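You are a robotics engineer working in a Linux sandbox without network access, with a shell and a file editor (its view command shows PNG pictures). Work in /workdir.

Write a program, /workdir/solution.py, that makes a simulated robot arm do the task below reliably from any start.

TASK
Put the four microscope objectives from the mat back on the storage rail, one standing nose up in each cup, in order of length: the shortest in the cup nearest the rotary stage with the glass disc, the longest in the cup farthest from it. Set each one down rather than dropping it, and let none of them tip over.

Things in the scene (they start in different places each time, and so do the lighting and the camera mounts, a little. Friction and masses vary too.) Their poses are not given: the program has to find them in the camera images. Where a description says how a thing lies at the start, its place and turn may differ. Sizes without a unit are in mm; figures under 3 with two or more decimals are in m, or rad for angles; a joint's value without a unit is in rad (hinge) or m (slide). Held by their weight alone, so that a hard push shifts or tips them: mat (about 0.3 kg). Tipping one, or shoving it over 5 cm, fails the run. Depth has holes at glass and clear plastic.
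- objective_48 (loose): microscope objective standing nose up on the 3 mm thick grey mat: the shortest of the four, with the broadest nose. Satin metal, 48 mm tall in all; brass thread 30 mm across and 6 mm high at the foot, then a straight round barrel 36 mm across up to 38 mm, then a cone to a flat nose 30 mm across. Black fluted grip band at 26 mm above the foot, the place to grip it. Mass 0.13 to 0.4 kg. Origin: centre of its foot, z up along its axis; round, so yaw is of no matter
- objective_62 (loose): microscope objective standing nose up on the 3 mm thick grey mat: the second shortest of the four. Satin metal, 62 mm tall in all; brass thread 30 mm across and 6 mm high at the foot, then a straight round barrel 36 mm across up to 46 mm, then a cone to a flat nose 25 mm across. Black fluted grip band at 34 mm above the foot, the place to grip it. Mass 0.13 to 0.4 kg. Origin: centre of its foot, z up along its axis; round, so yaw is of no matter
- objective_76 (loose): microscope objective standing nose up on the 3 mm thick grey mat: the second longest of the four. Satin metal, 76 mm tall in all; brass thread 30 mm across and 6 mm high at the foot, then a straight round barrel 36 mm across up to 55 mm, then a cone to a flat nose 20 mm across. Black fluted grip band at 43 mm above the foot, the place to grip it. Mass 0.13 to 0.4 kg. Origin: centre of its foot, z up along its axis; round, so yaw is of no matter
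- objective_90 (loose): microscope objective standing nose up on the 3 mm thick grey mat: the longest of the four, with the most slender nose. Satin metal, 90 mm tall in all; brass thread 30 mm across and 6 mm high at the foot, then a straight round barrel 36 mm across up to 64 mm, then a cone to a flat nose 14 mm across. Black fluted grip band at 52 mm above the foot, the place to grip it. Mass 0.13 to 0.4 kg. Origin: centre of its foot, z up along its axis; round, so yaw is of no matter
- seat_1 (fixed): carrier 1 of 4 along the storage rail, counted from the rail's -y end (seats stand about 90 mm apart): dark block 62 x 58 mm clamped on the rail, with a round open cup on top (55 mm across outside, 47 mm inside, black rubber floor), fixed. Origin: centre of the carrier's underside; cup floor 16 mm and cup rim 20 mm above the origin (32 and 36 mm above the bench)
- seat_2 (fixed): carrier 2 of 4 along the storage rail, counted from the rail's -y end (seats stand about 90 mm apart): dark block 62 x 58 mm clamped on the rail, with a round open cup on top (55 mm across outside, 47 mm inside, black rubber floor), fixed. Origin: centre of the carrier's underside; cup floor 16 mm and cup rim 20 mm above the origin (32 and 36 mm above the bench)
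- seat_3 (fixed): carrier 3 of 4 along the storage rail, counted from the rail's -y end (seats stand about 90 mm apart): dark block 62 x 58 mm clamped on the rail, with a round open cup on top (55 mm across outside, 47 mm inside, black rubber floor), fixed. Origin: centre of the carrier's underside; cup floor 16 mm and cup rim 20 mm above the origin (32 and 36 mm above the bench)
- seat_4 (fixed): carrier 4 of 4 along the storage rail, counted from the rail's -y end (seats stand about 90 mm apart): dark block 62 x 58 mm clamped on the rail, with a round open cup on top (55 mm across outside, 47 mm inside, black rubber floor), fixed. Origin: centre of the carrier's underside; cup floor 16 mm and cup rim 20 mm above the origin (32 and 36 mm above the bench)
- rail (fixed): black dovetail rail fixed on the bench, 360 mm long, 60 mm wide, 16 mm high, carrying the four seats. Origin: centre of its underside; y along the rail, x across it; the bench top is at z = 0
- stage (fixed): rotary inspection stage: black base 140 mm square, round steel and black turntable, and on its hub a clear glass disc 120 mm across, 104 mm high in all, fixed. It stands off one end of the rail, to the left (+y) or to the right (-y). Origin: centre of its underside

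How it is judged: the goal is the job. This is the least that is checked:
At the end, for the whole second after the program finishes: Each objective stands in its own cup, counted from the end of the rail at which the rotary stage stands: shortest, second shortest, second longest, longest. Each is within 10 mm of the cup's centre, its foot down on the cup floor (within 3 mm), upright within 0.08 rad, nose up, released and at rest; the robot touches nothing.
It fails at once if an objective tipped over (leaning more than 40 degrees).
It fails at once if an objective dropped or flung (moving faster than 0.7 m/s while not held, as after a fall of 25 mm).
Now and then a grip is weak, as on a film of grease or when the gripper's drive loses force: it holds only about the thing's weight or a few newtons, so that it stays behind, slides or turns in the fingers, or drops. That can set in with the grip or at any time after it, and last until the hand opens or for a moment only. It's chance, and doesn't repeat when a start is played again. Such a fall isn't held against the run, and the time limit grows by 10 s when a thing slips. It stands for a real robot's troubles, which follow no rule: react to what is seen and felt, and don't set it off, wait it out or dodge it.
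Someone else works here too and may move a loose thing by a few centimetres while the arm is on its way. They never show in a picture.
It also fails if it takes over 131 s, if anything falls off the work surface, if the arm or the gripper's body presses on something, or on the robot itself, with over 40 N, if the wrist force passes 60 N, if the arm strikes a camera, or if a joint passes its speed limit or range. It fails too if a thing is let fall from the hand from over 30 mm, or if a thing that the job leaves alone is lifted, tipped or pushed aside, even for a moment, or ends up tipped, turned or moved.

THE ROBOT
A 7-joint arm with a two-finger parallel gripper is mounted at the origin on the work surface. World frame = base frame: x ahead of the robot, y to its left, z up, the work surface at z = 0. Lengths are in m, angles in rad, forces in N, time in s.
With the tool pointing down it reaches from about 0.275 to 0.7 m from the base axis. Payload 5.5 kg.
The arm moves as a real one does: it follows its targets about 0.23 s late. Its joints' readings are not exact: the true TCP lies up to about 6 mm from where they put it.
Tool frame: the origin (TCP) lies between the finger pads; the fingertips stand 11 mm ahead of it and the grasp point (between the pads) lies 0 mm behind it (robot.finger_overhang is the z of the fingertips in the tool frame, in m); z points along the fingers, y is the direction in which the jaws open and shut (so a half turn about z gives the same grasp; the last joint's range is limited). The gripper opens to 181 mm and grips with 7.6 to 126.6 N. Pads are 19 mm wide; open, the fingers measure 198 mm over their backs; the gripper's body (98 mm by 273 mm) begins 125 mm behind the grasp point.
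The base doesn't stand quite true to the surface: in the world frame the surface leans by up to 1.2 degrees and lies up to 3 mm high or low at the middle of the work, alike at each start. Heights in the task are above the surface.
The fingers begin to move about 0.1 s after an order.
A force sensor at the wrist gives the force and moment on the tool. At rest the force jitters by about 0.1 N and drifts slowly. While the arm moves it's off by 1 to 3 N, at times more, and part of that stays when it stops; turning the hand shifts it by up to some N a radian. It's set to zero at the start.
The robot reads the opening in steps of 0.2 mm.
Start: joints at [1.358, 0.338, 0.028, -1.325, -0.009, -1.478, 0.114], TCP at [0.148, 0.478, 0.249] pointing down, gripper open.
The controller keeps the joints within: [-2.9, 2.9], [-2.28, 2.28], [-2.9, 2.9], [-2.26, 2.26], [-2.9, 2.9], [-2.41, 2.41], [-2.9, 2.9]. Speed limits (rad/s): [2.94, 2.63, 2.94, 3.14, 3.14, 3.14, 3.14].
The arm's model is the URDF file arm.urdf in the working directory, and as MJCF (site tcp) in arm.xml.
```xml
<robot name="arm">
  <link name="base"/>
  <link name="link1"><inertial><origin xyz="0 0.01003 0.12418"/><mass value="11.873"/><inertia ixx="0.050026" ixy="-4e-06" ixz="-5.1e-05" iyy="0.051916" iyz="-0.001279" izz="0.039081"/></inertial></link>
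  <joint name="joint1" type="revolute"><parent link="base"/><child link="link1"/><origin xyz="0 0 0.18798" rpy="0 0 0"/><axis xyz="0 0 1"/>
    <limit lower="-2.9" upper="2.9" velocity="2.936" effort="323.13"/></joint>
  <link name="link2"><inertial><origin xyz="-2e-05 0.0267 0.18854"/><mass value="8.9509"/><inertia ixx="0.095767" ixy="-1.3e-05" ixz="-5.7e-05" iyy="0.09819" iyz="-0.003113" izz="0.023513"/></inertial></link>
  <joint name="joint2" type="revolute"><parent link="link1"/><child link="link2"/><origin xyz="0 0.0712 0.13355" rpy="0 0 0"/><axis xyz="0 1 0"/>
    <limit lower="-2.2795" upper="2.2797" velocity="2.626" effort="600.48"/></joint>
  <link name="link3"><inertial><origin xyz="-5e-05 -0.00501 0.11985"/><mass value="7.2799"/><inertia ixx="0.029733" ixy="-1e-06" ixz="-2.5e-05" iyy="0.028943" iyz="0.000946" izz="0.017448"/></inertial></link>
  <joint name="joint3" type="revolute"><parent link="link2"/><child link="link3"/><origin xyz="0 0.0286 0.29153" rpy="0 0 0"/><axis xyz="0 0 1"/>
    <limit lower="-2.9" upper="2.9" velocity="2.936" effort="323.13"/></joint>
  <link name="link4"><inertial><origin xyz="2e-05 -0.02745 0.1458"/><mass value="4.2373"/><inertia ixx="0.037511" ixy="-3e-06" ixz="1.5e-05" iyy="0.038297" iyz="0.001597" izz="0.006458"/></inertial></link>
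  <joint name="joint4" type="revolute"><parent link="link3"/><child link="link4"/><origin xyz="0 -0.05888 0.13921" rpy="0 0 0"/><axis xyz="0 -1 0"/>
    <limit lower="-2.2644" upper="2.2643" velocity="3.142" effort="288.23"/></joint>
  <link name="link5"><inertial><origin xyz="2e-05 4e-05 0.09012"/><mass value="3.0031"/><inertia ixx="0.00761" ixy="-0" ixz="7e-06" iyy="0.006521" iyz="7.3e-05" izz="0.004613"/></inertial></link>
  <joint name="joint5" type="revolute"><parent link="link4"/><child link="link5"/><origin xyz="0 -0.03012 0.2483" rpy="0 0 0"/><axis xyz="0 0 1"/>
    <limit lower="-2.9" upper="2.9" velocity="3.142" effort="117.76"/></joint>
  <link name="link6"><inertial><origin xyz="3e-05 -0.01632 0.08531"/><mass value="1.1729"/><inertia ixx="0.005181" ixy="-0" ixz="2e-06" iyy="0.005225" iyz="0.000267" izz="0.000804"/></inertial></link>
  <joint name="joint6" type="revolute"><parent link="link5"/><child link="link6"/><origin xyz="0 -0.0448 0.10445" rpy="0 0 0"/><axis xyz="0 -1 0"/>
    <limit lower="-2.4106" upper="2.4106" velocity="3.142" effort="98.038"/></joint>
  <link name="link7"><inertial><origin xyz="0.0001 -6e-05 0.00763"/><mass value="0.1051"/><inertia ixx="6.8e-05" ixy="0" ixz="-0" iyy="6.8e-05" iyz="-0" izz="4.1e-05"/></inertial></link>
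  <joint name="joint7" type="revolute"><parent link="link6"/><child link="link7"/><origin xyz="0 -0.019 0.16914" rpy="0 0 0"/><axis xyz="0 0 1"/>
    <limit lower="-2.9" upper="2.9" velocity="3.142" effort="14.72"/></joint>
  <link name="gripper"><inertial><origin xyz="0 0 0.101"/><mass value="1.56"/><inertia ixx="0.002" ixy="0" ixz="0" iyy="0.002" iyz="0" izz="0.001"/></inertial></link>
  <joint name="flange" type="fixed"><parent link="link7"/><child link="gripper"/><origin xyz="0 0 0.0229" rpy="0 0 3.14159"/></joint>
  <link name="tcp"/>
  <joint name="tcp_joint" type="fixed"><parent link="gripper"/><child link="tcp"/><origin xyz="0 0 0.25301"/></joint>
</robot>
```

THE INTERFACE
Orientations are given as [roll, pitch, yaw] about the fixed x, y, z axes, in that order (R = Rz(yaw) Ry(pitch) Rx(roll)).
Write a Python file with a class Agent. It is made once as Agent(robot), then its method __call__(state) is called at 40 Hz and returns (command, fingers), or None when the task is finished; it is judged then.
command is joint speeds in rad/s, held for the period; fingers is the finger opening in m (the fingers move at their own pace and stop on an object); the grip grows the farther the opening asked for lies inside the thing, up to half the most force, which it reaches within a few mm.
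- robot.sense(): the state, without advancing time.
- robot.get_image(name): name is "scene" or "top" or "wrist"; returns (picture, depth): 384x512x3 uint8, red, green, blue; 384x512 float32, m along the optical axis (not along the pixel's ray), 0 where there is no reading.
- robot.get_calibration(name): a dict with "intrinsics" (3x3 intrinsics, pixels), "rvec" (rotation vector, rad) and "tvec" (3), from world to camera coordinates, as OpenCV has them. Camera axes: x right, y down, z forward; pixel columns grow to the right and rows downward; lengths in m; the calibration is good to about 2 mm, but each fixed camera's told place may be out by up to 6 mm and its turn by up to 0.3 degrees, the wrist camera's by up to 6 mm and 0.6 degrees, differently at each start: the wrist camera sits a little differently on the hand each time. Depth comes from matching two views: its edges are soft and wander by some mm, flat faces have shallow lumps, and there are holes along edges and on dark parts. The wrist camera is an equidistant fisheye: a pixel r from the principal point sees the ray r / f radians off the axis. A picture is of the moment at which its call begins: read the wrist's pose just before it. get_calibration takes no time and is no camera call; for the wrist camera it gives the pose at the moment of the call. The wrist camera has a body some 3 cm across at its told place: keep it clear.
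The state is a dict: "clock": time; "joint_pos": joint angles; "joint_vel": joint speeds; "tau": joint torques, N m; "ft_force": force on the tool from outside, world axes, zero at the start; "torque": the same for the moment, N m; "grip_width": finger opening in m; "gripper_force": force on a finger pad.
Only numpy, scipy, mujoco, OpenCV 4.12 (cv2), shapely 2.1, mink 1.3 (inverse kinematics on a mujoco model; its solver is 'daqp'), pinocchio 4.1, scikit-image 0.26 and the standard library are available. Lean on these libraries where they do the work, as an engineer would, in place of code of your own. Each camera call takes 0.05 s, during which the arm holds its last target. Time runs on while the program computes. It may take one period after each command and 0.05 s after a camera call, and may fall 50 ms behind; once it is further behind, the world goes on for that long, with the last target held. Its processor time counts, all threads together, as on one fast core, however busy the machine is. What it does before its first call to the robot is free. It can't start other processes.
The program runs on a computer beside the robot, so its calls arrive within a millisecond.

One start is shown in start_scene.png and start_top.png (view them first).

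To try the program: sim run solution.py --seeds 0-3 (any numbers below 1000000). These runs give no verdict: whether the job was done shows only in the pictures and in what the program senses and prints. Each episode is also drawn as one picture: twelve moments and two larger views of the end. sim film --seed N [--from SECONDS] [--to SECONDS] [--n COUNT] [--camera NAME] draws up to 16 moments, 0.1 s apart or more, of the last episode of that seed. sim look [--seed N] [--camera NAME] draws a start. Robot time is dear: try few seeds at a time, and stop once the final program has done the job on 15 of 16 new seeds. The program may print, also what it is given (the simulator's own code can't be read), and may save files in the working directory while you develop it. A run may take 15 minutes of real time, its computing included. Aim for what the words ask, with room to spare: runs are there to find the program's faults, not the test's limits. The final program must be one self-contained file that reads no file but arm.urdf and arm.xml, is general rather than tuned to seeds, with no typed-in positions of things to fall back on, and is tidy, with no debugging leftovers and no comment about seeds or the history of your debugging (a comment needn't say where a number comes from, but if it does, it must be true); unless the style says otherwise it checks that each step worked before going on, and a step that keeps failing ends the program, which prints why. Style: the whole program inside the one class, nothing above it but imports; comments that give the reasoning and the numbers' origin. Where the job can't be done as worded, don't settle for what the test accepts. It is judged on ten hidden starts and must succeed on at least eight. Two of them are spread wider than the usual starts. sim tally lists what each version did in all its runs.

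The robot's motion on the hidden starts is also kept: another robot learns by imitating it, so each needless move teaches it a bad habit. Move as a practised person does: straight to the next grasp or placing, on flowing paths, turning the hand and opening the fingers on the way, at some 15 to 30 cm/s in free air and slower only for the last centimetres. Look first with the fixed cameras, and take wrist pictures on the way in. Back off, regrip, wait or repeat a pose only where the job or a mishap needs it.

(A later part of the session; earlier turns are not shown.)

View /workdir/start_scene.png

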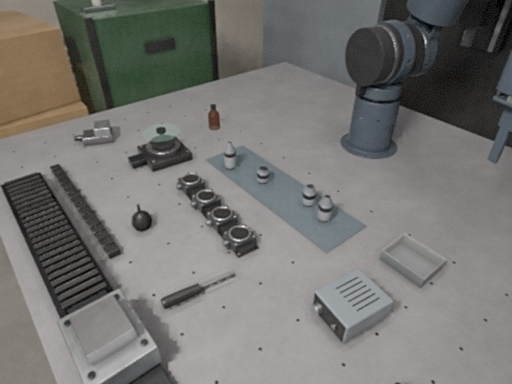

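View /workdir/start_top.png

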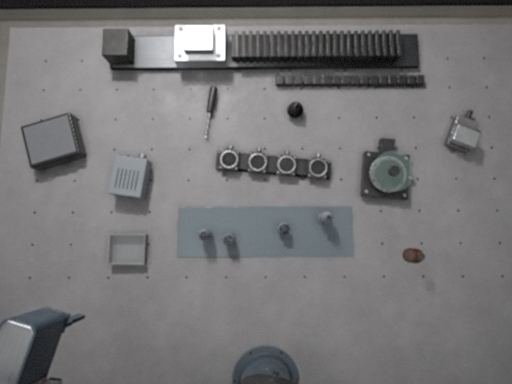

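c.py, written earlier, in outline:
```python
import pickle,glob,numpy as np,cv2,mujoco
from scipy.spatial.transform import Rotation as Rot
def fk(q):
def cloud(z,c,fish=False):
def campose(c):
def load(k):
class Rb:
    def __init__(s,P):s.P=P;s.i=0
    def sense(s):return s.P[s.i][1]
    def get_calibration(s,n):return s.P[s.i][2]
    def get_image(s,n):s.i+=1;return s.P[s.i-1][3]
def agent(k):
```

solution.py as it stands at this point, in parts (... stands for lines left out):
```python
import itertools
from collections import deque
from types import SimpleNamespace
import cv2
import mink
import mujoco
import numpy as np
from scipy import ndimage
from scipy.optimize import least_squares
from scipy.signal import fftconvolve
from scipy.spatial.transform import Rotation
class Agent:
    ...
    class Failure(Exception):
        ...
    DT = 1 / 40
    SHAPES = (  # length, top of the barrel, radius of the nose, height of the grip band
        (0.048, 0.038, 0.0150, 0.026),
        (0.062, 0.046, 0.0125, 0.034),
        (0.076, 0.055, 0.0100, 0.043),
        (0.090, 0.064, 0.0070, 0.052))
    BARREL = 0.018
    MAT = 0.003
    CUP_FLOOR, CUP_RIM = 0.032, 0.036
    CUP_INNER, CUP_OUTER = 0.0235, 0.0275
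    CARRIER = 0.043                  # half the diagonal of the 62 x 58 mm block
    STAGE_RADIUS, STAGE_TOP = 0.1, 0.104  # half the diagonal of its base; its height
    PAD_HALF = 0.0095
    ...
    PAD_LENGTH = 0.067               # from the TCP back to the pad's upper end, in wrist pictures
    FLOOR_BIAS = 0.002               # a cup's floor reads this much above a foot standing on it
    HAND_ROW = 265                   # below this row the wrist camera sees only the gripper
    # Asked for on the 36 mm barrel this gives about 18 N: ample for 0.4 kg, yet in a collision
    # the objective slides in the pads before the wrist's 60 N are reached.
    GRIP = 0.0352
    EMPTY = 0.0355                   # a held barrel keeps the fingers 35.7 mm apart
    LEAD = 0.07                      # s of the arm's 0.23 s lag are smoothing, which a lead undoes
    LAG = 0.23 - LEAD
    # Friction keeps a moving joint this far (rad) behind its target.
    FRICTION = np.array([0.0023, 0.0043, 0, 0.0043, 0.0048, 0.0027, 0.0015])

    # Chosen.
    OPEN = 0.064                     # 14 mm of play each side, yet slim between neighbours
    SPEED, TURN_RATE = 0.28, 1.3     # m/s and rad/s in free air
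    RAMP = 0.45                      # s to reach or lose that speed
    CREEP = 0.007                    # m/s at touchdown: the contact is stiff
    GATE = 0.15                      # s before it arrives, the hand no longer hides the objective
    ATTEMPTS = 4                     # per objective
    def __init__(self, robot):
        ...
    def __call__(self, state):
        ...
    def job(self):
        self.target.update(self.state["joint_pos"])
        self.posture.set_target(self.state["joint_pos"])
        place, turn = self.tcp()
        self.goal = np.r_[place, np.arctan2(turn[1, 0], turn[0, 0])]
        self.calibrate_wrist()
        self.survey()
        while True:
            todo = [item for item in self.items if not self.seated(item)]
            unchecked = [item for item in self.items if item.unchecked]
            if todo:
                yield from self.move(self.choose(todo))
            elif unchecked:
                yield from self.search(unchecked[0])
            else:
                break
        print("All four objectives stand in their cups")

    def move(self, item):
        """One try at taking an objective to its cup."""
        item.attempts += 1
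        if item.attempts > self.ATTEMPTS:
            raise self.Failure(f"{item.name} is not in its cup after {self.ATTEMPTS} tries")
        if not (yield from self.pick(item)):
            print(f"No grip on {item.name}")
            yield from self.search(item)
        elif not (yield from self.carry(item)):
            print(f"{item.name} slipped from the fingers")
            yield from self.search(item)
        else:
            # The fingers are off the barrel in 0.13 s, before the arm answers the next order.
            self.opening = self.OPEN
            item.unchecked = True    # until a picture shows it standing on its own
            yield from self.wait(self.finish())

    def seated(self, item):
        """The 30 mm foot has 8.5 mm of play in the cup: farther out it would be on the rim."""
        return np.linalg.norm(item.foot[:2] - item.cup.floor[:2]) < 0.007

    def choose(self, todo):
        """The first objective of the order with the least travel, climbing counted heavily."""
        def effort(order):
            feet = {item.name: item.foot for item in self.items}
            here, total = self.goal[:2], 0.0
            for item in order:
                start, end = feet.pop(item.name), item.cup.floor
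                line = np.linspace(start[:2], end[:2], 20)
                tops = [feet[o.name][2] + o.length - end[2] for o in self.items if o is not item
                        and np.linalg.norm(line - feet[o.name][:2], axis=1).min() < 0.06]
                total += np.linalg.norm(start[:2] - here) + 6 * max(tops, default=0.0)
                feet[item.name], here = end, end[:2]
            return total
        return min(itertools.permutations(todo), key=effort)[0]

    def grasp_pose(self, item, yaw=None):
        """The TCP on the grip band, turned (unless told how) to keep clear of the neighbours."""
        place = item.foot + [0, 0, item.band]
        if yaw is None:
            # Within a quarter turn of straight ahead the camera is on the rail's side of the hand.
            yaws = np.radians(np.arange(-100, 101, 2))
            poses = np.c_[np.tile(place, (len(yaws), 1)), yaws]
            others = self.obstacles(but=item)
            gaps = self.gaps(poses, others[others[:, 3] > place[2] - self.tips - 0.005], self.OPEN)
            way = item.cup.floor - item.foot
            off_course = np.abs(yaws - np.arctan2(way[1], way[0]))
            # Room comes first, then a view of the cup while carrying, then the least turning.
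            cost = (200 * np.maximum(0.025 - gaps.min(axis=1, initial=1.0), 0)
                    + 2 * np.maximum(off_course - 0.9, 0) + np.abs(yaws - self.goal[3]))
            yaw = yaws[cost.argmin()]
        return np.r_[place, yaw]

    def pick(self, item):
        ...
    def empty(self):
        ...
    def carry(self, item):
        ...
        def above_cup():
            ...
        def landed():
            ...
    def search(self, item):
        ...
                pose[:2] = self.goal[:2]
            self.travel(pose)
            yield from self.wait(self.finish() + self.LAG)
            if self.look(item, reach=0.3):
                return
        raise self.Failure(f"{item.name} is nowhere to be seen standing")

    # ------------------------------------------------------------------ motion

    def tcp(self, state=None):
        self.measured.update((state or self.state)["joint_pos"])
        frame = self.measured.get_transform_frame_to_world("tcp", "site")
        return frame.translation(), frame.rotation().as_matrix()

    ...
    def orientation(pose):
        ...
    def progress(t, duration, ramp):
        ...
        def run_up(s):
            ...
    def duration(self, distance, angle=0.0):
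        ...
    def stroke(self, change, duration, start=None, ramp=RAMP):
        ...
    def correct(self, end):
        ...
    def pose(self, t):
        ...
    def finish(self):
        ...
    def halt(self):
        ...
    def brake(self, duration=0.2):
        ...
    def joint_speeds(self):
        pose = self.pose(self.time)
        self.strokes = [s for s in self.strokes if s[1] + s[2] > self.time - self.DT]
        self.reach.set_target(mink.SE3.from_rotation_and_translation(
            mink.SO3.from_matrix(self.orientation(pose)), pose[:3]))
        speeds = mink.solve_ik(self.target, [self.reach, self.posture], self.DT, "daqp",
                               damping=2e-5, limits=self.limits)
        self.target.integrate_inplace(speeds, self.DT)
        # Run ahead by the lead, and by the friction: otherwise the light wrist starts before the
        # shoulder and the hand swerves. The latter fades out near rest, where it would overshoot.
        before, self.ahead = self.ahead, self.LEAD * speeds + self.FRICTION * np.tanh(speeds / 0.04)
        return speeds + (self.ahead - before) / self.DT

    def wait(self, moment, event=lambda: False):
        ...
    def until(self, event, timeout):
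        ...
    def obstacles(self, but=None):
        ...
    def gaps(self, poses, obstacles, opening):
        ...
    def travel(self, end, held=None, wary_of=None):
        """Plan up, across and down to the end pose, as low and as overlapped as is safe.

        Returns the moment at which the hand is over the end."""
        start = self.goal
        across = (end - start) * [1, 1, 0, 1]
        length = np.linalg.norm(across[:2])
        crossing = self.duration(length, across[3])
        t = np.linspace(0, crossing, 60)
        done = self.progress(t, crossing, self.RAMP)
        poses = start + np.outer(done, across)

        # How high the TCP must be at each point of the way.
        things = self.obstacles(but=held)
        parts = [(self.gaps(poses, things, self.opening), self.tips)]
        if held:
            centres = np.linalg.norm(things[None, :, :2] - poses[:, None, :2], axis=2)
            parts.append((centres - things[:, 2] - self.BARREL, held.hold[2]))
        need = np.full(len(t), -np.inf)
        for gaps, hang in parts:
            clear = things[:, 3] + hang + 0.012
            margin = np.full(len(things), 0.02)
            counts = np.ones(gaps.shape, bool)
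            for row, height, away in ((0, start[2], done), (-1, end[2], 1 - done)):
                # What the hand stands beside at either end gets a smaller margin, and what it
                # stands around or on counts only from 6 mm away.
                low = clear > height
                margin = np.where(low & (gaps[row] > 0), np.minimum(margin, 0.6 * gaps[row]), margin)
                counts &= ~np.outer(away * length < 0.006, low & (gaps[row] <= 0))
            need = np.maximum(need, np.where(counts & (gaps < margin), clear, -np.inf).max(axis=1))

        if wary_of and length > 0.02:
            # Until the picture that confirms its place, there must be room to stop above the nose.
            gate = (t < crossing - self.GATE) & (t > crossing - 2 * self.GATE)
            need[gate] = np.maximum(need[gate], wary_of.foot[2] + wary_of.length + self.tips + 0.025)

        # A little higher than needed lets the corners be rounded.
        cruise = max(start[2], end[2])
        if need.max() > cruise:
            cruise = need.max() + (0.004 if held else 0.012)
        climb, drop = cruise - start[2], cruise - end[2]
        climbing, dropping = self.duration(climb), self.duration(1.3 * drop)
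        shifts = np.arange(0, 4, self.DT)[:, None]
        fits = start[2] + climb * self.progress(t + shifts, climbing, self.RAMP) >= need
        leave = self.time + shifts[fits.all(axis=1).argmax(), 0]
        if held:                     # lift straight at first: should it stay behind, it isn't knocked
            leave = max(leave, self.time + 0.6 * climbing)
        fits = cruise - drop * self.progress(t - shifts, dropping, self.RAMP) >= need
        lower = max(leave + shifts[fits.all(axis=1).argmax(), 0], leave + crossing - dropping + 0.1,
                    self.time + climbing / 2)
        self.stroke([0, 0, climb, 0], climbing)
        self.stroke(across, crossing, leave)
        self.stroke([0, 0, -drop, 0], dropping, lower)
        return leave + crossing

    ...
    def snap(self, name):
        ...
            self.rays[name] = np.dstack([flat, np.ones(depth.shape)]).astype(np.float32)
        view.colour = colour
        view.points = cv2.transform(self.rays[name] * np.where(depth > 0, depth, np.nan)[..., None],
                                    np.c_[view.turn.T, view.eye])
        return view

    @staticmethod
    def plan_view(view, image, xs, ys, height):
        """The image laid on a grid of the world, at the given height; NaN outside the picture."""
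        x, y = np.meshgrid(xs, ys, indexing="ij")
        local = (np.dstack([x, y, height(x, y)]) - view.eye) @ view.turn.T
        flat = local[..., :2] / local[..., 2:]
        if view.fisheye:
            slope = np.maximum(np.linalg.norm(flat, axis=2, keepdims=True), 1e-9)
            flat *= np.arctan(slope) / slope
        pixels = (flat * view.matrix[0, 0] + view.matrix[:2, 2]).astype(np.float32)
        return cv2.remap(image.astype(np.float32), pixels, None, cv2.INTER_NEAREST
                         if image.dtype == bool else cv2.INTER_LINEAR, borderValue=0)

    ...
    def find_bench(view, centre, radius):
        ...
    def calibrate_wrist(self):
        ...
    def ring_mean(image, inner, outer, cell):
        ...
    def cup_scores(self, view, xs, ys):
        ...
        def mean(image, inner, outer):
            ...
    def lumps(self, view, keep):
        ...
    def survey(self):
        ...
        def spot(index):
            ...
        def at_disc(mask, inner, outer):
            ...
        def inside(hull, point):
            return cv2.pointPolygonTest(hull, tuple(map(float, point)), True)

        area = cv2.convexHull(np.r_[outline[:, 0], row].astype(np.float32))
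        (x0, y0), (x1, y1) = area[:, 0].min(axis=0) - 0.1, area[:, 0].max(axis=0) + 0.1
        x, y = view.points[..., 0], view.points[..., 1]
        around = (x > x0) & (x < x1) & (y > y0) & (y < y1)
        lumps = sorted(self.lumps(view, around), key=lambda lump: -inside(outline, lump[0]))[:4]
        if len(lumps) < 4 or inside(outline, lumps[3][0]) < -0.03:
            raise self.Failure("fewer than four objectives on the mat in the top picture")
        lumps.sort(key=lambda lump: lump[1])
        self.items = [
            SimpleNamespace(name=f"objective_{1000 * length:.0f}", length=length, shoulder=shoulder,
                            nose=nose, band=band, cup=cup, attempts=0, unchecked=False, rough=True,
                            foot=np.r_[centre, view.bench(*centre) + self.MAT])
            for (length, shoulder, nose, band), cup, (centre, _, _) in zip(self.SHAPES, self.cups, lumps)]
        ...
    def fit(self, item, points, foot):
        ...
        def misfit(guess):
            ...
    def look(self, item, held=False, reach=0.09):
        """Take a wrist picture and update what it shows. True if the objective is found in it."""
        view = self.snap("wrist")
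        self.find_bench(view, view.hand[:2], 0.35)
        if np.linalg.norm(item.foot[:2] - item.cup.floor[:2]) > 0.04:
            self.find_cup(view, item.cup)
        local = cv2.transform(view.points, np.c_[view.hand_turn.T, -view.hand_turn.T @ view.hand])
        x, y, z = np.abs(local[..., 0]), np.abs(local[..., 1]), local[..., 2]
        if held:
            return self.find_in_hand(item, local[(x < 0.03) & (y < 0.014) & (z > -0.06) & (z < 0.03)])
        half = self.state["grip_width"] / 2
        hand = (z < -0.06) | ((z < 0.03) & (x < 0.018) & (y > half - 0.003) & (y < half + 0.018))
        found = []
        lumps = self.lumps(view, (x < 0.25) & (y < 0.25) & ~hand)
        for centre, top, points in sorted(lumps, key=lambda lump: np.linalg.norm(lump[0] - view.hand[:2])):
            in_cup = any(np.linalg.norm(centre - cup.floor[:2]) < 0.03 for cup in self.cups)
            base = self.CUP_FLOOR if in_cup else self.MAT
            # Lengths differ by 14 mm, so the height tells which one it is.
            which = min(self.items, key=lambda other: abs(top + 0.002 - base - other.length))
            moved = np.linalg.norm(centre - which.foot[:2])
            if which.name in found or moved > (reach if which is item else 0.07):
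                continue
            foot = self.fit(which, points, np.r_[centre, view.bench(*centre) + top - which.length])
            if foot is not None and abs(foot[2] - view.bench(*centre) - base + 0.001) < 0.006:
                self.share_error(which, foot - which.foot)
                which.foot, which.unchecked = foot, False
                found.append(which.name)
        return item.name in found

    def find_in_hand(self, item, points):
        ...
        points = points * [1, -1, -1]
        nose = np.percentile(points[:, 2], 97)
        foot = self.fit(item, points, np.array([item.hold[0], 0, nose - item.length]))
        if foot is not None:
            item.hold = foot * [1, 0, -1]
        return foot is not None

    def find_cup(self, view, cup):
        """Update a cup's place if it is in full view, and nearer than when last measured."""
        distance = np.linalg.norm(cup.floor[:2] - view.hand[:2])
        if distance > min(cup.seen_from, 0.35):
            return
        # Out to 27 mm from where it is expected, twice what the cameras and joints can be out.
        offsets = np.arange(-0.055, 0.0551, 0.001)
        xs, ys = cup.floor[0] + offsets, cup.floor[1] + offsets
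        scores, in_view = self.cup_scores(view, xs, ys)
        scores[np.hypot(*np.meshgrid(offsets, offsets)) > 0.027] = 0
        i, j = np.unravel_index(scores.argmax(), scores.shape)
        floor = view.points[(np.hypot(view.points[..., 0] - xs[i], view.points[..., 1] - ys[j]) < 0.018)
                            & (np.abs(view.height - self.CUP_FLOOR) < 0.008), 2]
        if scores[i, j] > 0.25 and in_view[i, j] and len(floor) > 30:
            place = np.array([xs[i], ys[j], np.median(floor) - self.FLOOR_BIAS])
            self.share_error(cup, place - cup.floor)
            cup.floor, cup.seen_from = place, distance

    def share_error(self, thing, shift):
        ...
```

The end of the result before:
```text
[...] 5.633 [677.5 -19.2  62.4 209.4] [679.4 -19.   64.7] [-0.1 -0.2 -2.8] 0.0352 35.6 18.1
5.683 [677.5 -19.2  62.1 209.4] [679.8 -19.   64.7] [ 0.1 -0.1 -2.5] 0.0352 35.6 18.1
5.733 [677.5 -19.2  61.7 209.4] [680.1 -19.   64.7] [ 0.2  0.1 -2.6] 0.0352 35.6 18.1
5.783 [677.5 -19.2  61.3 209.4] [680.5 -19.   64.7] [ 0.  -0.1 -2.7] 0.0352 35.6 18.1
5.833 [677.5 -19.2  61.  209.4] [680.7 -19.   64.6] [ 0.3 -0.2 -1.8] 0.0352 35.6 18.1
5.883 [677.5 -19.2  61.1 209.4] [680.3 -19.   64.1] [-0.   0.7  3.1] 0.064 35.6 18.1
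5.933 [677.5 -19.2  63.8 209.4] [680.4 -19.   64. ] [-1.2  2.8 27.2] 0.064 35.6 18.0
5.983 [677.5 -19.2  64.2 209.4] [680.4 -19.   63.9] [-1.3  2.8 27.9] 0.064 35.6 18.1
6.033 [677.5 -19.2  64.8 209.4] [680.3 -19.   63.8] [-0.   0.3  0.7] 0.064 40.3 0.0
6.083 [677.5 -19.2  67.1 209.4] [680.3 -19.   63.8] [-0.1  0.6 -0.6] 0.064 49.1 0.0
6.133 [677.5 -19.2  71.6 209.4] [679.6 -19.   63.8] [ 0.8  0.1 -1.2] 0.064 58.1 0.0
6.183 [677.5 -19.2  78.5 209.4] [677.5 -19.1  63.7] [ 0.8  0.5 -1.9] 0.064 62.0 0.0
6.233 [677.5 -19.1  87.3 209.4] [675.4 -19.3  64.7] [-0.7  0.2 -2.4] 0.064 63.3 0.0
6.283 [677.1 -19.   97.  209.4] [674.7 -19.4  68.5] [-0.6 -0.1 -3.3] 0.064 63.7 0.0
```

```bash
cd /workdir; for f in logs/*.txt old/*.txt; do grep -H -B3 picked $f | grep -B1 -A2 False | grep -A2 -B1 "False" | tail -0; grep -B2 picked $f | grep -q False && echo $f && grep -B2 picked $f | grep -A1 False; done
```

```text
old/1799223970_17230.txt
2.75  pic 3 59ms False tcp [419.3 -61.8 119.9] CUP [ 1.  -2.  -9.7] 0.27 62 [ 0.7  0.2 -0.6] 76 [-2.  -0.4 -7.3] 90 [-0.1 -1.1 -0.3]
3.08  pic 4 62ms True tcp [426.9 -80.5  57.6] CUP [ 0.   0.  -0.1] 0.26 48 [ 1.4 -1.5 -0.7] 62 [ 0.4 -0.3 -0.3] 76 [ 0.5  0.1 -0.1] 90 [ 0.3 -0.  -0.4]
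old/1799224166_25838.txt
17.37  pic 18 47ms False tcp [442.9  72.8 117.9] 62 [0.  1.  0.6] 76 [0.5 1.2 0.4] 90 [ 0.8  0.9 -0. ]
17.72  pic 19 60ms True tcp [422.5  82.8  55.4] 48 [1.  2.1 1.1] 76 [0.3 0.7 0.1]
```

```bash
cd /workdir; cp old/*17230.* old/*25838.* logs/; cat > d4.py <<'E'
from c import *
import solution
ims=[]
for k,i in (('17230',3),('25838',18)):
    a,r,P,L=agent(k);r.i=i;a.state=P[i][1]
    lo=a.lumps;fo=a.fit
    def lumps(v,kp):
        x=lo(v,kp);print([(c.round(3),round(float(t),4),len(p)) for c,t,p in x]);return x
    def fit(it,p,f):
        x=fo(it,p,f);print(it.name,f,x);return x
    a.lumps=lumps;a.fit=fit;print(a.items[0].foot,a.look(a.items[0]))
    z=P[i][3][1];ims.append(cv2.resize(np.hstack([P[i][3][0][170:275,160:340,::-1],cv2.applyColorMap(np.uint8(np.clip((z[170:275,160:340]-.2)/.2,0,1)*255),cv2.COLORMAP_TURBO)]),None,fx=4,fy=4,interpolation=0))
cv2.imwrite('m.png',np.vstack(ims))
E
python d4.py
```

View /workdir/m.png

```text
[(array([ 0.409, -0.097], dtype=float32), 0.1007, 528), (array([ 0.438, -0.228], dtype=float32), 0.0779, 1029), (array([ 0.473, -0.004], dtype=float32), 0.0917, 1142), (array([0.476, 0.121], dtype=float32), 0.0646, 960)]
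objective_90 [ 0.473  -0.0038  0.0051] [ 0.4724 -0.0017  0.0052]
objective_76 [ 0.4376 -0.2277  0.0033] [ 0.4359 -0.2324  0.0026]
objective_62 [0.4759 0.1205 0.0073] [0.4759 0.125  0.0064]
[ 0.4235 -0.0817  0.0109] False
[(array([0.405, 0.099], dtype=float32), 0.0745, 679), (array([0.462, 0.035], dtype=float32), 0.0851, 49), (array([0.496, 0.36 ], dtype=float32), 0.0599, 1089), (array([ 0.64 , -0.044], dtype=float32), 0.1198, 1491), (array([0.644, 0.038], dtype=float32), 0.1069, 1427), (array([0.648, 0.135], dtype=float32), 0.0933, 1102)]
[0.4148 0.0839 0.0044] False
```

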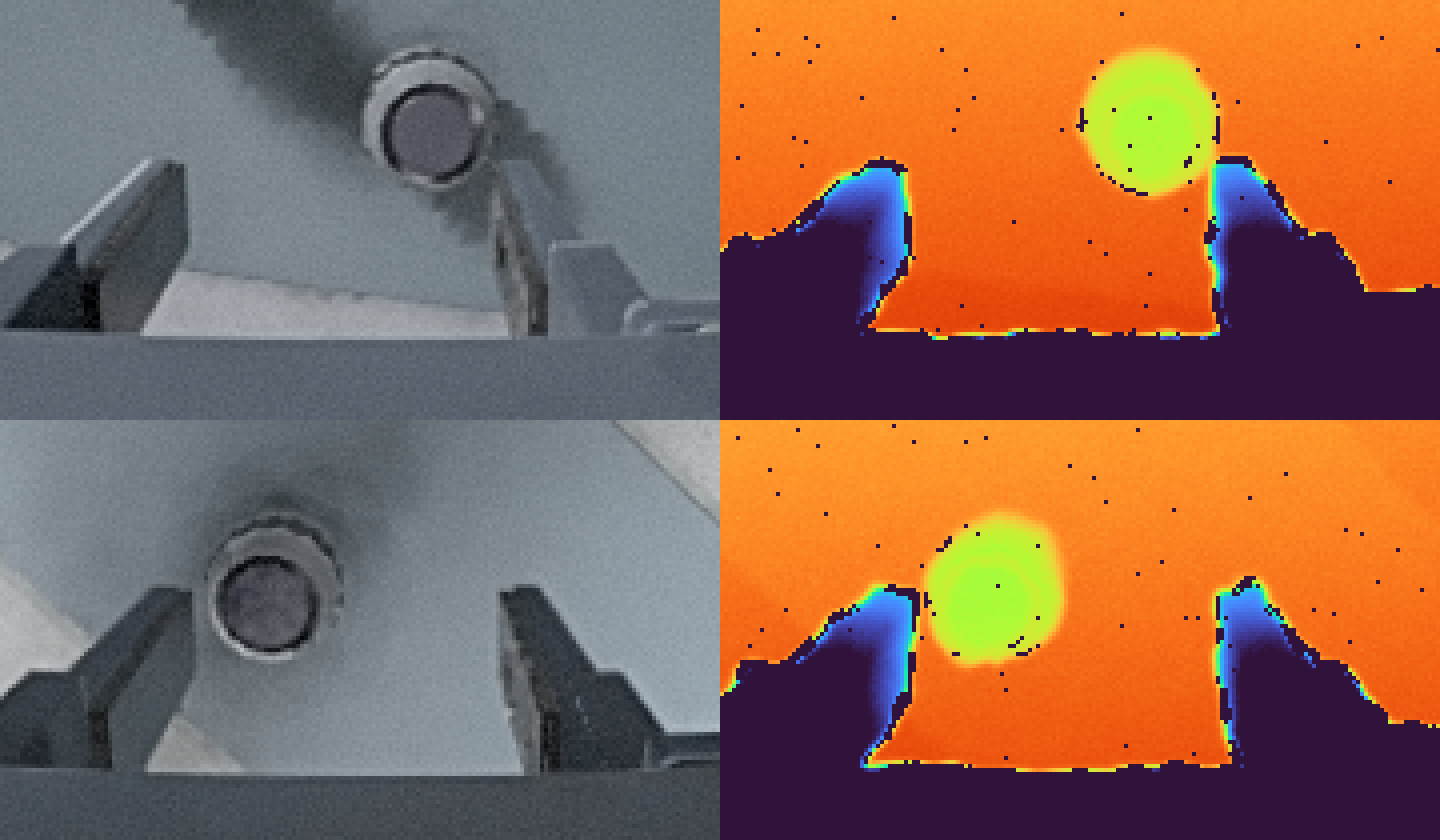

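```bash
cd /workdir; rm logs/*17230.* logs/*25838.*; python - <<'E'
s=open('solution.py').read()
def rep(a,b):
    global s
    assert s.count(a)==1,(a,s.count(a)); s=s.replace(a,b)
def between(a,b,new):
    global s
    i=s.index(a); j=s.index(b,i) if b else len(s); s=s[:i]+new+s[j:]
between("        while True:\n","    def choose",'''        while True:
            todo = [item for item in self.items if not item.placed]
            unchecked = [item for item in self.items if item.unchecked]
            if todo:
                yield from self.move(self.choose(todo))
            elif unchecked:
                yield from self.search(unchecked[0])
            else:
                break
        print("All four objectives stand in their cups")

    def move(self, item):
        """One try at taking an objective to its cup."""
        item.attempts += 1
        if item.attempts > self.ATTEMPTS:
            raise self.Failure(f"{item.name} is not in its cup after {self.ATTEMPTS} tries")
        if not (yield from self.approach(item)):
            print(f"{item.name} is not where it was")
            yield from self.search(item)
        elif not (yield from self.grip()):
            print(f"No firm grip on {item.name}")
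            yield from self.release()
        elif (yield from self.carry(item)):
            item.unchecked = True    # until a picture shows it standing on its own
            yield from self.release()
        else:
            print(f"{item.name} slipped from the fingers")
            item.foot = np.r_[self.tcp()[0][:2], item.foot[2]]
            yield from self.search(item)

''')
rep("min() < 0.06]","min() < 0.07]")
between("    def grasp_pose","    # ------------------------------------------------------------------ motion",'''    def room(self, item, yaws):
        """Per yaw, the gap that the open fingers leave to other things when on the grip band."""
        poses = np.c_[np.tile(item.foot, (len(yaws), 1)), yaws]
        others = self.obstacles(but=item)
        others = others[others[:, 3] > item.foot[2] + item.band - self.tips - 0.005]
        return self.gaps(poses, others, self.OPEN).min(axis=1, initial=1.0)

    def grasp_pose(self, item, yaw=None):
        """The TCP on the grip band, turned (unless told how) to keep clear of the neighbours."""
        if yaw is None:
            # Within about a quarter turn of straight ahead the camera is on the rail's side.
            yaws = np.radians(np.arange(-100, 101, 2))
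            way = item.cup.floor - item.foot
            off_course = np.abs(yaws - np.arctan2(way[1], way[0])) * (np.linalg.norm(way[:2]) > 0.06)
            # Room comes first, then a view of the cup while carrying, then the least turning.
            cost = (200 * np.maximum(0.025 - self.room(item, yaws), 0)
                    + 2 * np.maximum(off_course - 0.9, 0) + np.abs(yaws - self.goal[3]))
            yaw = yaws[cost.argmin()]
        return np.r_[item.foot + [0, 0, item.band], yaw]

    def approach(self, item):
        """Bring the open fingers down round the objective. False if it isn't seen on the way in."""
        for retry in range(self.ATTEMPTS):
            aim = self.grasp_pose(item)
            room = self.room(item, aim[3:])[0]
            arrival = self.travel(aim, wary_of=None if retry else item)
            # One picture while the fingertips can still stop above the nose and one as they pass
            # it, as someone may move it at any time. An earlier one shows the objective just set
            # down, or on the first way in the error of the top camera.
            gate = arrival - self.GATE
            early = self.time + 0.55 if any(other.unchecked for other in self.items) else gate - 0.45
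            for moment in [early] * int(self.time < early < gate - 0.2) + [gate, self.finish() - 0.2]:
                yield from self.wait(moment)
                if not self.look(item) and moment >= gate:
                    return False
                # What the fingers' play covers is corrected on the way; more needs a new plan.
                fresh = self.grasp_pose(item, aim[3])
                if (np.linalg.norm(fresh[:2] - aim[:2]) > (0.012 if moment >= gate else 0.02)
                        or self.room(item, aim[3:])[0] < min(0.006, room - 0.004)):
                    break
                aim = fresh
                self.correct(aim)
            else:
                return True
            self.brake()
        return False

    def grip(self):
        # The fingers take 0.3 s to reach the barrel, by when the arm has come to rest.
        yield from self.wait(self.finish() - 0.05)
        yield from self.until(lambda: np.linalg.norm(self.tcp()[0] - self.goal[:3]) < 0.004, 0.5)
        self.opening = self.GRIP
        firm = yield from self.until(lambda: self.state["gripper_force"] > self.FIRM, 0.8)
        return firm and self.state["grip_width"] < 2 * self.BARREL + 0.003

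    def release(self):
        # The fingers are off the barrel in 0.13 s, before the arm answers the next order.
        self.opening = self.OPEN
        yield from self.wait(self.time + 0.1)

    def empty(self):
        return self.state["grip_width"] < self.EMPTY

    def over(self, item, spot):
        """The pose that holds the objective's foot just above a spot."""
        foot = self.orientation(self.goal) @ item.hold
        return np.r_[spot - foot + [0, 0, self.HOVER], self.goal[3]]

    def carry(self, item):
        """Take the gripped objective to its cup and set it down. False if it falls from the hand."""
        item.hold = np.array([0, 0, item.band])      # its foot in the tool frame
        arrival = self.travel(self.over(item, item.cup.floor), held=item)
        # Pictures once it is lifted, while the cup is in full view, and as the foot enters it.
        lifted = self.time + 0.5
        for moment in [lifted] * int(lifted < arrival - 0.5) + [arrival - 0.3, arrival]:
            if (yield from self.wait(moment, self.empty)):
                return False
            self.look(item, held=True)
            slid = np.linalg.norm(item.hold - [0, 0, item.band]) > 0.006
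            if moment == lifted and (slid or self.state["gripper_force"] < self.FIRM):
                print(f"{item.name} is slipping: putting it back to grip it anew")
                self.brake()
                self.travel(self.over(item, item.foot), held=item)
                return (yield from self.set_down(item))
            self.correct(self.over(item, item.cup.floor))
        if not (yield from self.set_down(item)):
            return False
        # The rim is 4 mm above the floor. A foot that seems to be on it may only have slid.
        if abs(item.foot[2] - item.cup.floor[2]) > 0.0025:
            self.look(item, held=True)
            item.foot = self.foot_in_hand(item)
        item.placed = abs(item.foot[2] - item.cup.floor[2]) <= 0.0025
        return True

    def set_down(self, item):
        """End the planned way by creeping down until the ground is felt. False if it falls first."""
        def landed():
            # While the arm brakes the force is off by up to 3 N; at a creep it is steady.
            creeping = self.tcp()[0][2] < hover + 0.003
            return self.forces[-1][2] - np.median(self.forces, axis=0)[2] > (2.5 if creeping else 8)

        hover, depth = self.goal[2], self.HOVER + 0.008
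        self.stroke([0, 0, -depth, 0], depth / self.CREEP, self.finish() - 0.2, ramp=0.05)
        yield from self.wait(self.finish() + self.LAG, lambda: landed() or self.empty())
        if self.empty():
            return False
        # The target runs ahead of the arm: take back what it has gained, or the arm presses on.
        self.halt()
        self.stroke([0, 0, self.tcp()[0][2] - self.goal[2], 0], 0.1)
        item.foot = self.foot_in_hand(item)
        return True

    def foot_in_hand(self, item):
        place, turn = self.tcp()
        return place + turn @ item.hold

    def search(self, item):
        """Open the hand and look down on where the objective was last; if need be, from farther."""
        self.brake()
        self.opening = self.OPEN
        # The gripper's body hides what lies behind the fingers, so the later looks start farther back.
        backwards = -self.orientation(self.goal)[:2, 0]
        for back, above in ((0, item.length + self.tips + 0.025), (0.05, 0.14), (0.13, 0.16)):
            pose = np.r_[item.foot[:2] + back * backwards, item.foot[2] + above, self.goal[3]]
            if np.linalg.norm(pose[:2] - self.goal[:2]) < 0.02:
                pose[:2] = self.goal[:2]
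            self.travel(pose)
            yield from self.wait(self.finish() + self.LAG)
            if self.look(item, reach=0.3):
                return
        raise self.Failure(f"{item.name} is nowhere to be seen standing; it may have fallen over")

''')
rep("    GATE = ","    HOVER = 0.003                    # the creep begins this high: heights are good to 1.5 mm\n    FIRM = 10.0                      # N on a pad; less is a weak grip\n    GATE = ")
rep("LEAD = 0.07 ","LEAD = 0.05 ")
rep("np.tanh(speeds / 0.04)","np.tanh(speeds / 0.03)")
rep("margin = np.full(len(things), 0.02)","margin = np.full(len(things), 0.028)")
rep("""        cruise = max(start[2], end[2])
""","""        cruise = max(start[2], end[2])
        if held and length < 0.006 and start[2] < end[2]:
            cruise += 0.006          # only being re-seated: still lift it off the rim
""")
rep("attempts=0, unchecked=False, rough=True,\n","attempts=0,\n                            placed=False, unchecked=False, rough=True,\n")
between("        hand = (z < -0.06)","    def find_cup",'''        hand = (z < -0.06) | ((z < 0.015) & (x < 0.018) & (y > half - 0.003) & (y < half + 0.018))
        # Soft depth edges leave points in mid-air within a few pixels of the fingers' outline.
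        hand = cv2.dilate(hand.astype(np.uint8), np.ones((9, 9))) > 0
        found = []
        lumps = self.lumps(view, (x < 0.25) & (y < 0.25) & ~hand)
        for centre, top, points in sorted(lumps, key=lambda lump: np.linalg.norm(lump[0] - view.hand[:2])):
            on_rail = any(np.linalg.norm(centre - cup.floor[:2]) < 0.04 for cup in self.cups)
            base = self.CUP_FLOOR - self.FLOOR_BIAS if on_rail else self.MAT / 2
            # Lengths differ by 14 mm, so the height tells which one it is.
            which = min(self.items, key=lambda other: abs(top - base - other.length))
            moved = np.linalg.norm(centre - which.foot[:2])
            if which.name in found or moved > (reach if which is item else 0.07):
                continue
            if which.placed and not which.unchecked and moved < 0.015:
                continue
            foot = self.fit(which, points, np.r_[centre, view.bench(*centre) + top - which.length])
            if foot is not None and abs(foot[2] - view.bench(*centre) - base) < 0.006:
                self.share_error(which, foot - which.foot)
                which.foot, which.unchecked = foot, False
                # The 30 mm foot has 8.5 mm of play in the cup: farther out it is on the rim.
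                which.placed &= np.linalg.norm(foot[:2] - which.cup.floor[:2]) < 0.008
                found.append(which.name)
        return item.name in found

    def find_in_hand(self, item, points):
        """Update where the foot of the held objective is, in case it has slid or turned."""
        if len(points) < 100:
            return False
        points = points * [1, -1, -1]
        nose = np.percentile(points[:, 2], 97)
        foot = self.fit(item, points, np.array([0, 0, nose - item.length]), may_lean=True)
        if foot is not None:
            item.hold = foot * [1, 0, -1]
        return foot is not None

''')
between("    def fit(","    def look(",'''    def fit(self, item, points, foot, may_lean=False):
        """Fit the objective's shape to points. Returns its foot, or None if they don't match.

        Between the pads it may lean, along x only."""
        taper = np.arctan2(self.BARREL - item.nose, item.length - item.shoulder)

        def off_axis(points, guess):
            lean = np.outer(points[:, 2] - guess[2] - item.shoulder, [guess[3] if len(guess) > 3 else 0, 0])
            return np.linalg.norm(points[:, :2] - guess[:2] - lean, axis=1)

        def misfit(guess):
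            out, above = off_axis(side, guess) - self.BARREL, side[:, 2] - guess[2] - item.shoulder
            return np.maximum(out, out * np.cos(taper) + above * np.sin(taper))

        def solve(guess):
            return least_squares(misfit, guess, loss="cauchy", f_scale=0.001, xtol=1e-4, max_nfev=15,
                                 x_scale=[0.001, 0.001, 0.001, 0.05][:len(guess)])

        # The barrel and the cone give the axis; the nose, with a groove round its lens, is left out.
        side = points[(points[:, 2] < foot[2] + item.length - 0.007)
                      & (off_axis(points, foot) > item.nose - 0.001)]
        if len(side) < 40:
            return None
        side = side[::len(side) // 300 + 1].astype(float)
        result, lean = solve(foot), 0.0
        if may_lean:
            leaning = solve(np.r_[result.x, 0])
            if abs(leaning.x[3]) > 0.11:             # upright ones have read up to 0.085
                result, lean = leaning, leaning.x[3]
        # The flat lens gives the height: the cone, as the depth shows it, lies some 3 mm low.
        lens = points[off_axis(points, result.x) < 0.55 * item.nose, 2]
        if len(lens) < 5 or np.mean(np.abs(result.fun) < 0.002) < 0.6:
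            return None
        return np.r_[result.x[:2] - [lean * item.shoulder, 0], np.percentile(lens, 70) - item.length]

''')
rep("""    def plan_view(view, image, xs, ys, height):
        \"\"\"The image laid on a grid of the world, at the given height; NaN outside the picture.""","""    def plan_view(view, image, xs, ys, height):
        \"\"\"The image laid on a grid of the world, at the given height; 0 outside the picture.""")
open('solution.py','w').write(s)
s=open('tail.py').read()
between("    def pick","    def carry","""    def approach(s,i):
        s.note('PICK',i.name,i.foot); r=yield from super().approach(i); s.cur=i; s.note(' approached',r); return r
    def grip(s):
        i=s.cur; r=yield from super().grip(); s.note(' picked',r,'yaw',round(s.goal[3],2),'room',s.room(i,s.goal[3:]),'err',s.tcp()[0]-i.foot-[0,0,i.band]); return r
""")
open('tail.py','w').write(s)
E
cat > fault.py <<'E'

Logged = Agent
class Agent(Logged):
    """Fault injection: PLAN maps the n-th approach / grip to a fault."""
    na=0; ng=0; fault=None
    def approach(s,i):
        s.na+=1
        d=PLAN.get(('move',s.na))
        if d: i.foot=i.foot+np.r_[d,0]; i.rough=False; s.note('FAULT move',d)
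        return (yield from super().approach(i))
    def grip(s):
        s.ng+=1; s.fault=PLAN.get(('grip',s.ng)); s.z0=s.goal[2]; s.t0=None
        if s.fault: s.note('FAULT',s.fault)
        return (yield from super().grip())
    def __call__(s,st):
        f=s.fault; w=None
        if f and s.opening==s.GRIP:
            s.state=st; z=s.tcp()[0][2]; it=s.cur
            if f=='behind':
                if z<s.z0+.021:
                    w=.0366
                    if st['grip_width']<.0372: st=dict(st,gripper_force=18.,grip_width=.0356)
                else: s.fault=None
            if f=='slide' and .002<z-s.z0<.009 and s.t0 is None or f=='slide' and s.t0 is not None:
                if s.t0 is None: s.t0=0
            if f=='slide':
                if z<s.z0+.001 and st['clock']<1e9:
                    w=.0363
                    if st['grip_width']<.0372: st=dict(st,gripper_force=18.,grip_width=.0356)
                else: s.fault=None
            if f=='weak': w=.0359
            if f=='drop':
                foot=s.foot_in_hand(it) if hasattr(it,'hold') else it.foot
                if s.t0 is None and np.linalg.norm(foot[:2]-it.cup.floor[:2])<.03 and foot[2]-it.cup.floor[2]<.02: s.t0=st['clock']
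                if s.t0 is not None:
                    w=.04
                    if st['grip_width']>.0362: st=dict(st,grip_width=.0352,gripper_force=0.)
        elif f and s.opening==s.OPEN and st['grip_width']<.045: s.fault=None
        r=super().__call__(st)
        if r is not None and w and r[1]==s.GRIP: r=(r[0],w)
        return r
E
cat > gof.sh <<'E'
cd /workdir; (cat solution.py tail.py fault.py; echo "PLAN=$2") > devf.py; sim run devf.py --seeds $1 | grep -v drawn
E
mv logs/* old; sh gof.sh 20-21 "{('move',1):(.03,-.02),('grip',1):'behind',('move',3):(.03,.02),('grip',3):'slide',('grip',5):'weak',('grip',7):'drop',('move',7):(-.01,.035)}"; cat logs/*.txt | cut -c1-140
```

```text
seed 20: ran (29.32 s)
  peaks (forces smoothed over 0.04 s; joint_speed as a share of its limit): {'wrist_N': 24.83, 'joint_speed': 0.54}
  printed:
    LOG 1799224768_30486
    objective_48 is slipping: putting it back to grip it anew
    objective_48 slipped from the fingers
    No firm grip on objective_62
    All four objectives stand in their cups
    final [[0.4, -0.1, 0.8], [1.2, 0.1, 0.4], [0.6, 0.1, 0.0], [-0.3, -0.7, 0.3]] [2, 2, 1, 1]
seed 21: ran (29.7 s)
  peaks (forces smoothed over 0.04 s; joint_speed as a share of its limit): {'wrist_N': 26.56, 'joint_speed': 0.47}
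  printed:
    LOG 1799224768_30487
    objective_48 is slipping: putting it back to grip it anew
    objective_48 slipped from the fingers
    objective_76 is not where it was
    No firm grip on objective_90
    All four objectives stand in their cups
    final [[2.5, 0.1, 0.2], [1.0, -1.2, 0.8], [0.9, -1.0, -0.3], [1.7, -1.8, -0.3]] [2, 1, 2, 2]
2 run
0.00 FAULT move (0.03, -0.02)
0.00 PICK objective_48 [437.7 113.3  16.6]
1.62  pic 2 62ms False tcp [347.2 229.7 225.3] CUP [  6.    0.  -11.4] 0.3 62 [ 2.8  2.3 -9.3] 76 [ 2.8  2.3 -9.3] 90 [ 2.8  2.3 -9.3]
2.12  pic 3 82ms True tcp [420.8 135.6 131.6] CUP [ 0.   0.  -0.5] 0.24 48 [-22.1  23.6  -9.8] 76 [-0.6 -0.6 -0.7]
2.52  pic 4 87ms True tcp [429.6 117.3  84. ] CUP [ 0.   1.  -0.7] 0.24 48 [-0.1  0.5 -0.1] 76 [ 0.6  0.4 -0.3]
2.90  pic 5 43ms True tcp [417.  136.4  63.1] 48 [-0.2  0.4  0. ] 76 [-0.3  0.1 -0.1]
2.90  approached True
2.90 FAULT behind
3.52  picked True yaw 1.19 room [57.3] err [0.3 0.1 0.5]
4.05  pic 6 25ms True tcp [417.6 137.8  68.4] hold [-6.   0.  61.8]
4.12  carried False foot-cup [-234.6  -69.2  -25.2] F [-0.4, -0.3, -0.5]
4.12 SEARCH objective_48
4.60  pic 7 74ms True tcp [435.7 143.8  88.7] CUP [0.  0.  0.3] 0.22 48 [-5.8 -1.8  0.1] 76 [0.5 0.3 0.5]
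4.60  found foot-cup [-235.3  -69.8  -25.5]
4.60 PICK objective_48 [414.7 137.2   6.8]
4.90  pic 8 49ms True tcp [434.2 143.4  95.6] 48 [-0.1 -0.1  0. ] 76 [-0.1 -0.2 -0.2]
5.42  pic 9 50ms True tcp [414.1 137.3  61.9] 48 [ 0.1  0.1 -0.2] 76 [-0.3  0.4 -0. ]
5.42  approached True
6.05  picked True yaw 1.19 room [56.6] err [0.4 0.5 0.8]
6.55  pic 10 49ms True tcp [415.4 136.8  64.7] hold [-0.1  0.  26.8]
7.47  pic 11 47ms True tcp [590.1 191.7  80.2] hold [-0.2  0.  26.7] CUP [0.  0.  0.4] 0.06
7.83  pic 12 51ms True tcp [644.9 209.   71.4] hold [-0.3  0.  26.8]
8.43  carried True foot-cup [0.2 0.3 0.9] F [-0.3, 0.3, 1.3]
8.53 FAULT move (0.03, 0.02)
8.53 PICK objective_76 [489.7 255.8   6.8]
9.07  pic 13 77ms False tcp [645.2 207.3 107.7] 48 [ 0.2 -0.4 -0.1]
11.10  pic 14 50ms True tcp [504.7 251.4 145.3] CUP [ 2.   1.  -2.9] 0.26 62 [ 4.7  3.2 -2.9] 76 [-29.4 -19.2  -0.1] 90 [ 4.7  3.2 -2.9]
11.30  pic 15 55ms True tcp [497.  253.5 117.7] 62 [ 0.2  0.4 -0.6] 76 [-0.   0.7  0.3]
11.80  pic 16 36ms True tcp [485.3 253.1 143.1] 62 [-0.5 -0.9  1.1] 76 [-0.2  0.1 -0. ]
12.32  pic 17 60ms True tcp [462.2 239.5  83. ] 76 [ 0.1 -0.6  0.2]
12.32  approached True
12.32 FAULT slide
12.97  picked True yaw -1.75 room [17.6] err [0.5 1.5 1.6]
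13.47  pic 18 41ms True tcp [460.4 236.9  81.2] hold [ 1.7 -0.  44.4]
14.50  pic 19 65ms True tcp [607.7  84.3  97.1] hold [ 1.6 -0.  44.6] CUP [ 0.  -2.   0.3] 0.07
14.85  pic 20 50ms True tcp [648.5  38.8  90.1] hold [ 1.7 -0.  44.5]
15.55  carried True foot-cup [ 0.5  0.2 -0. ] F [-2.2, 1.3, 17.7]
15.65 PICK objective_90 [ 444.2 -161.3    2.5]
16.20  pic 21 80ms False tcp [649.4  31.7 119.2] CUP [-2.  -6.  -0.7] 0.09 62 [-0.1 -1.2 -0.7] 76 [ 0.1 -0.1  0.1] 90 [-2.  -6.  -0.7]
17.27  pic 22 45ms True tcp [ 466.8 -149.9  142.6] 90 [-2.4 -3.5  0.5]
17.73  pic 23 58ms True tcp [ 442.8 -171.8   85.6] 90 [-0.  -0.2  0.7]
17.73  approached True
18.35  picked True yaw -0.42 room [132.7] err [ 0.9 -1.1  1.1]
18.88  pic 24 50ms True tcp [ 440.4 -171.3   90.5] hold [-0.9 -0.  53.3]
19.75  pic 25 64ms True tcp [596.5 -89.9 103.7] hold [-0.7 -0.  53. ] CUP [-1. -1.  0.] 0.06
20.10  pic 26 59ms True tcp [648.4 -62.5  95.8] hold [-1.  -0.  53.1]
20.75  carried True foot-cup [ 0.3 -0.6  0.3] F [-1.0, 0.6, 14.6]
20.88 PICK objective_62 [435.8  39.3   3.6]
21.45  pic 27 47ms False tcp [648.7 -61.6 131.7] 90 [-0.6 -0.1  0. ]
22.38  pic 28 62ms True tcp [465.1  27.6 137.8] CUP [1.  6.  0.5] 0.2 62 [-0.5 -1.6  1.9]
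22.75  pic 29 41ms True tcp [439.2  38.5  72.6] 62 [-0.2  0.8  0.2]
22.75  approached True
22.75 FAULT weak
23.85  picked False yaw -0.42 room [149.4] err [0.9 0.1 0.6]
23.98 PICK objective_62 [435.1  38.5   5.6]
23.98  pic 30 35ms True tcp [435.9  38.6  40.2] 62 [ 0.6  0.  -0.1]
24.05  pic 31 51ms True tcp [435.4  38.5  40. ] 62 [-0.1  0.1  0. ]
24.05  approached True
24.65  picked True yaw -0.42 room [148.9] err [-0.9 -0.7 -0.5]
25.18  pic 32 45ms True tcp [439.1  37.9  76.6] hold [ 0.1 -0.  33.3]
26.00  pic 33 59ms True tcp [587.8  94.5  86.6] hold [ 0.2 -0.  33.4] CUP [0. 0. 0.] 0.07
26.35  pic 34 39ms True tcp [646.  115.7  79.6] hold [ 0.2 -0.  33.5]
27.02  carried True foot-cup [1.1 0.6 0.6] F [0.3, -0.1, 0.7]
27.15 SEARCH objective_62
27.98  pic 35 44ms True tcp [652.1 117.9 130.1] 62 [ 0.2 -0.5 -0.2]
27.98  found foot-cup [1.2 0.1 0.4]
0.00 FAULT move (0.03, -0.02)
0.00 PICK objective_48 [488.7  48.7   7. ]
1.93  pic 2 58ms True tcp [398.8 163.9 220.7] CUP [ -1.  -10.   -3.6] 0.32 48 [-30.2  11.7  -3.1] 62 [ 5.8 -4.1 -3.9] 76 [ 5.8 -4.1 -3.9] 90
2.38  pic 3 61ms True tcp [448.4  88.4 158.6] CUP [ 0.   0.  -1.3] 0.25 48 [ 0.4 -0.6 -0.4] 76 [-0.3 -0.9 -0.9]
2.95  pic 4 89ms True tcp [458.8  59.8  62.8] CUP [-1.   1.  -0.2] 0.23 48 [-0.6  0.9 -0.4] 76 [-0.7  1.  -0.4]
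2.95  approached True
2.95 FAULT behind
3.62  picked True yaw 0.77 room [64.9] err [ 0.6 -0.6  1. ]
4.15  pic 5 72ms True tcp [459.9  60.2  65.1] hold [-1.8  0.  62. ] CUP [1. 0. 0.] 0.23
4.25  carried False foot-cup [-232.7   31.8  -27.2] F [-0.4, 0.1, 0.5]
4.25 SEARCH objective_48
4.70  pic 6 82ms True tcp [479.   57.5  84.9] CUP [ 0.   0.  -0.2] 0.21 48 [-6.6 -0.9 -0.2] 76 [-0.1 -0.2 -0.4]
4.70  found foot-cup [-233.3   31.   -27.2]
4.70 PICK objective_48 [457.7  60.    2.9]
4.97  pic 7 44ms True tcp [479.7  58.   88.7] CUP [ 0.  0. -0.] 0.21 48 [ 0.1 -0.1  0.1] 76 [ 0.4 -0.3 -0.1]
5.47  pic 8 39ms True tcp [458.6  60.6  60.7] 48 [0. 0. 0.] 76 [0.  0.4 0.5]
5.47  approached True
6.10  picked True yaw 0.77 room [64.] err [0.2 0.4 0.5]
6.60  pic 9 50ms True tcp [458.9  59.6  62.2] hold [-0.5 -0.  26.3]
7.47  pic 10 62ms True tcp [625.1  40.   78. ] hold [-0.6 -0.  26.3] CUP [-1.  -1.  -1.3] 0.07
7.83  pic 11 42ms True tcp [685.7  31.8  69.9] hold [-0.4 -0.  26.4]
8.62  carried True foot-cup [2.1 0.3 0.1] F [-0.7, 1.9, 15.9]
8.72 FAULT move (0.03, 0.02)
8.72 PICK objective_76 [499.8 196.3   3.4]
9.28  pic 12 57ms False tcp [685.2  30.9 100.2] 48 [ 0.3 -0.2  0.1]
10.20  pic 13 58ms False tcp [525.5 175.4 129.5] CUP [-8.  -5.   0.9] 0.34 62 [-8.  -5.   0.9] 90 [-8.  -5.   0.9]
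10.20  approached False
10.20 SEARCH objective_76
10.78  pic 14 38ms True tcp [497.8 197.2 115.3] 76 [-30.2 -19.7   0.6]
10.78  found foot-cup [-184.3  318.6  -26.1]
10.78 PICK objective_76 [469.5 176.6   3.9]
11.18  pic 15 45ms True tcp [488.7 193.8 126.1] 76 [-0.  -0.2  0.1]
11.65  pic 16 50ms True tcp [470.  179.2  80.6] 62 [3.9 2.5 0.1] 76 [ 0.1  0.1 -0.1] 90 [3.9 2.5 0.1]
11.65  approached True
11.65 FAULT slide
12.32  picked True yaw -0.21 room [146.1] err [1.1 0.8 1.5]
12.82  pic 17 44ms True tcp [469.5 175.4  78.4] hold [-1.1 -0.  44.2]
14.18  pic 18 71ms True tcp [621.8 -84.2  96.8] hold [-1.1 -0.  44.4] CUP [ 0.  -1.  -2.8] 0.07
14.53  pic 19 62ms True tcp [ 651.8 -139.    88.8] hold [-1.2 -0.  44.4]
15.22  carried True foot-cup [ 0.5 -0.1 -0.1] F [0.4, 1.6, 13.9]
15.32 PICK objective_62 [ 444.2 -146.     1.2]
15.88  pic 20 67ms False tcp [ 652.6 -143.9  114.7] CUP [-5.  -5.  -4.9] 0.09 62 [-5.  -5.  -4.9] 76 [ 0.4 -0.9 -0.2]
16.73  pic 21 46ms True tcp [ 469.7 -154.2  123.5] 62 [-1.7  1.1  4.5]
17.10  pic 22 50ms True tcp [ 441.3 -152.7   63.1] 62 [0.4 0.4 0.2]
17.10  approached True
17.73  picked True yaw -0.21 room [29.9] err [ 0.6 -1.8  1.2]
18.25  pic 23 42ms True tcp [ 437.9 -150.8   70.1] hold [-0.9 -0.  35.2]
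19.15  pic 24 80ms True tcp [609.7 -82.2  83. ] hold [-1.  -0.  35.2] CUP [1.  0.  0.8] 0.06
19.50  pic 25 79ms True tcp [667.2 -59.7  75.5] hold [-0.8 -0.  35.3]
20.23  carried True foot-cup [ 1.  -0.4  0.8] F [-1.9, 1.1, 9.6]
20.35 PICK objective_90 [444.7 -58.1   2.4]
20.93  pic 26 68ms False tcp [667.2 -61.8 114.4] CUP [ 2.   0.  -0.9] 0.17 62 [ 0.  -0.8  0.1]
21.75  pic 27 45ms True tcp [479.2 -59.  143.7] 90 [-0.1 -1.8 -1.8]
22.18  pic 28 45ms True tcp [450.8 -59.2  90. ] 90 [-0.3  0.5  1.1]
22.18  approached True
22.18 FAULT weak
23.30  picked False yaw -0.21 room [193.4] err [ 0.6 -0.2  0.4]
23.43 FAULT move (-0.01, 0.035)
23.43 PICK objective_90 [434.4 -24.3   1.7]
23.68  pic 29 43ms True tcp [443.5 -59.2  54.2] 90 [  9.5 -35.2  -0.1]
23.68  pic 30 40ms True tcp [443.5 -59.2  54.2] 90 [-0.3  0.1 -0. ]
24.18  pic 31 46ms True tcp [449.  -58.9  81.9] 90 [-0.1 -0.3  0. ]
24.18  approached True
24.77  picked True yaw -0.21 room [194.2] err [-0.4  0.5 -1. ]
25.30  pic 32 33ms True tcp [445.4 -60.8  90.9] hold [ 0.6 -0.  51.1]
26.23  pic 33 36ms True tcp [ 586.1 -185.3  100.1] hold [ 0.7 -0.  50.9] CUP [ 0.   0.  -1.3] 0.06
26.57  pic 34 66ms True tcp [ 630.6 -225.1   91.5] hold [ 0.7  0.  51. ]
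27.35  carried True foot-cup [ 1.8 -0.8 -0.1] F [2.9, 0.2, 12.4]
27.48 SEARCH objective_90
28.35  pic 35 58ms True tcp [ 634.4 -228.2  150.4] 90 [-0.1 -1.  -0.3]
28.35  found foot-cup [ 1.7 -1.8 -0.3]
```

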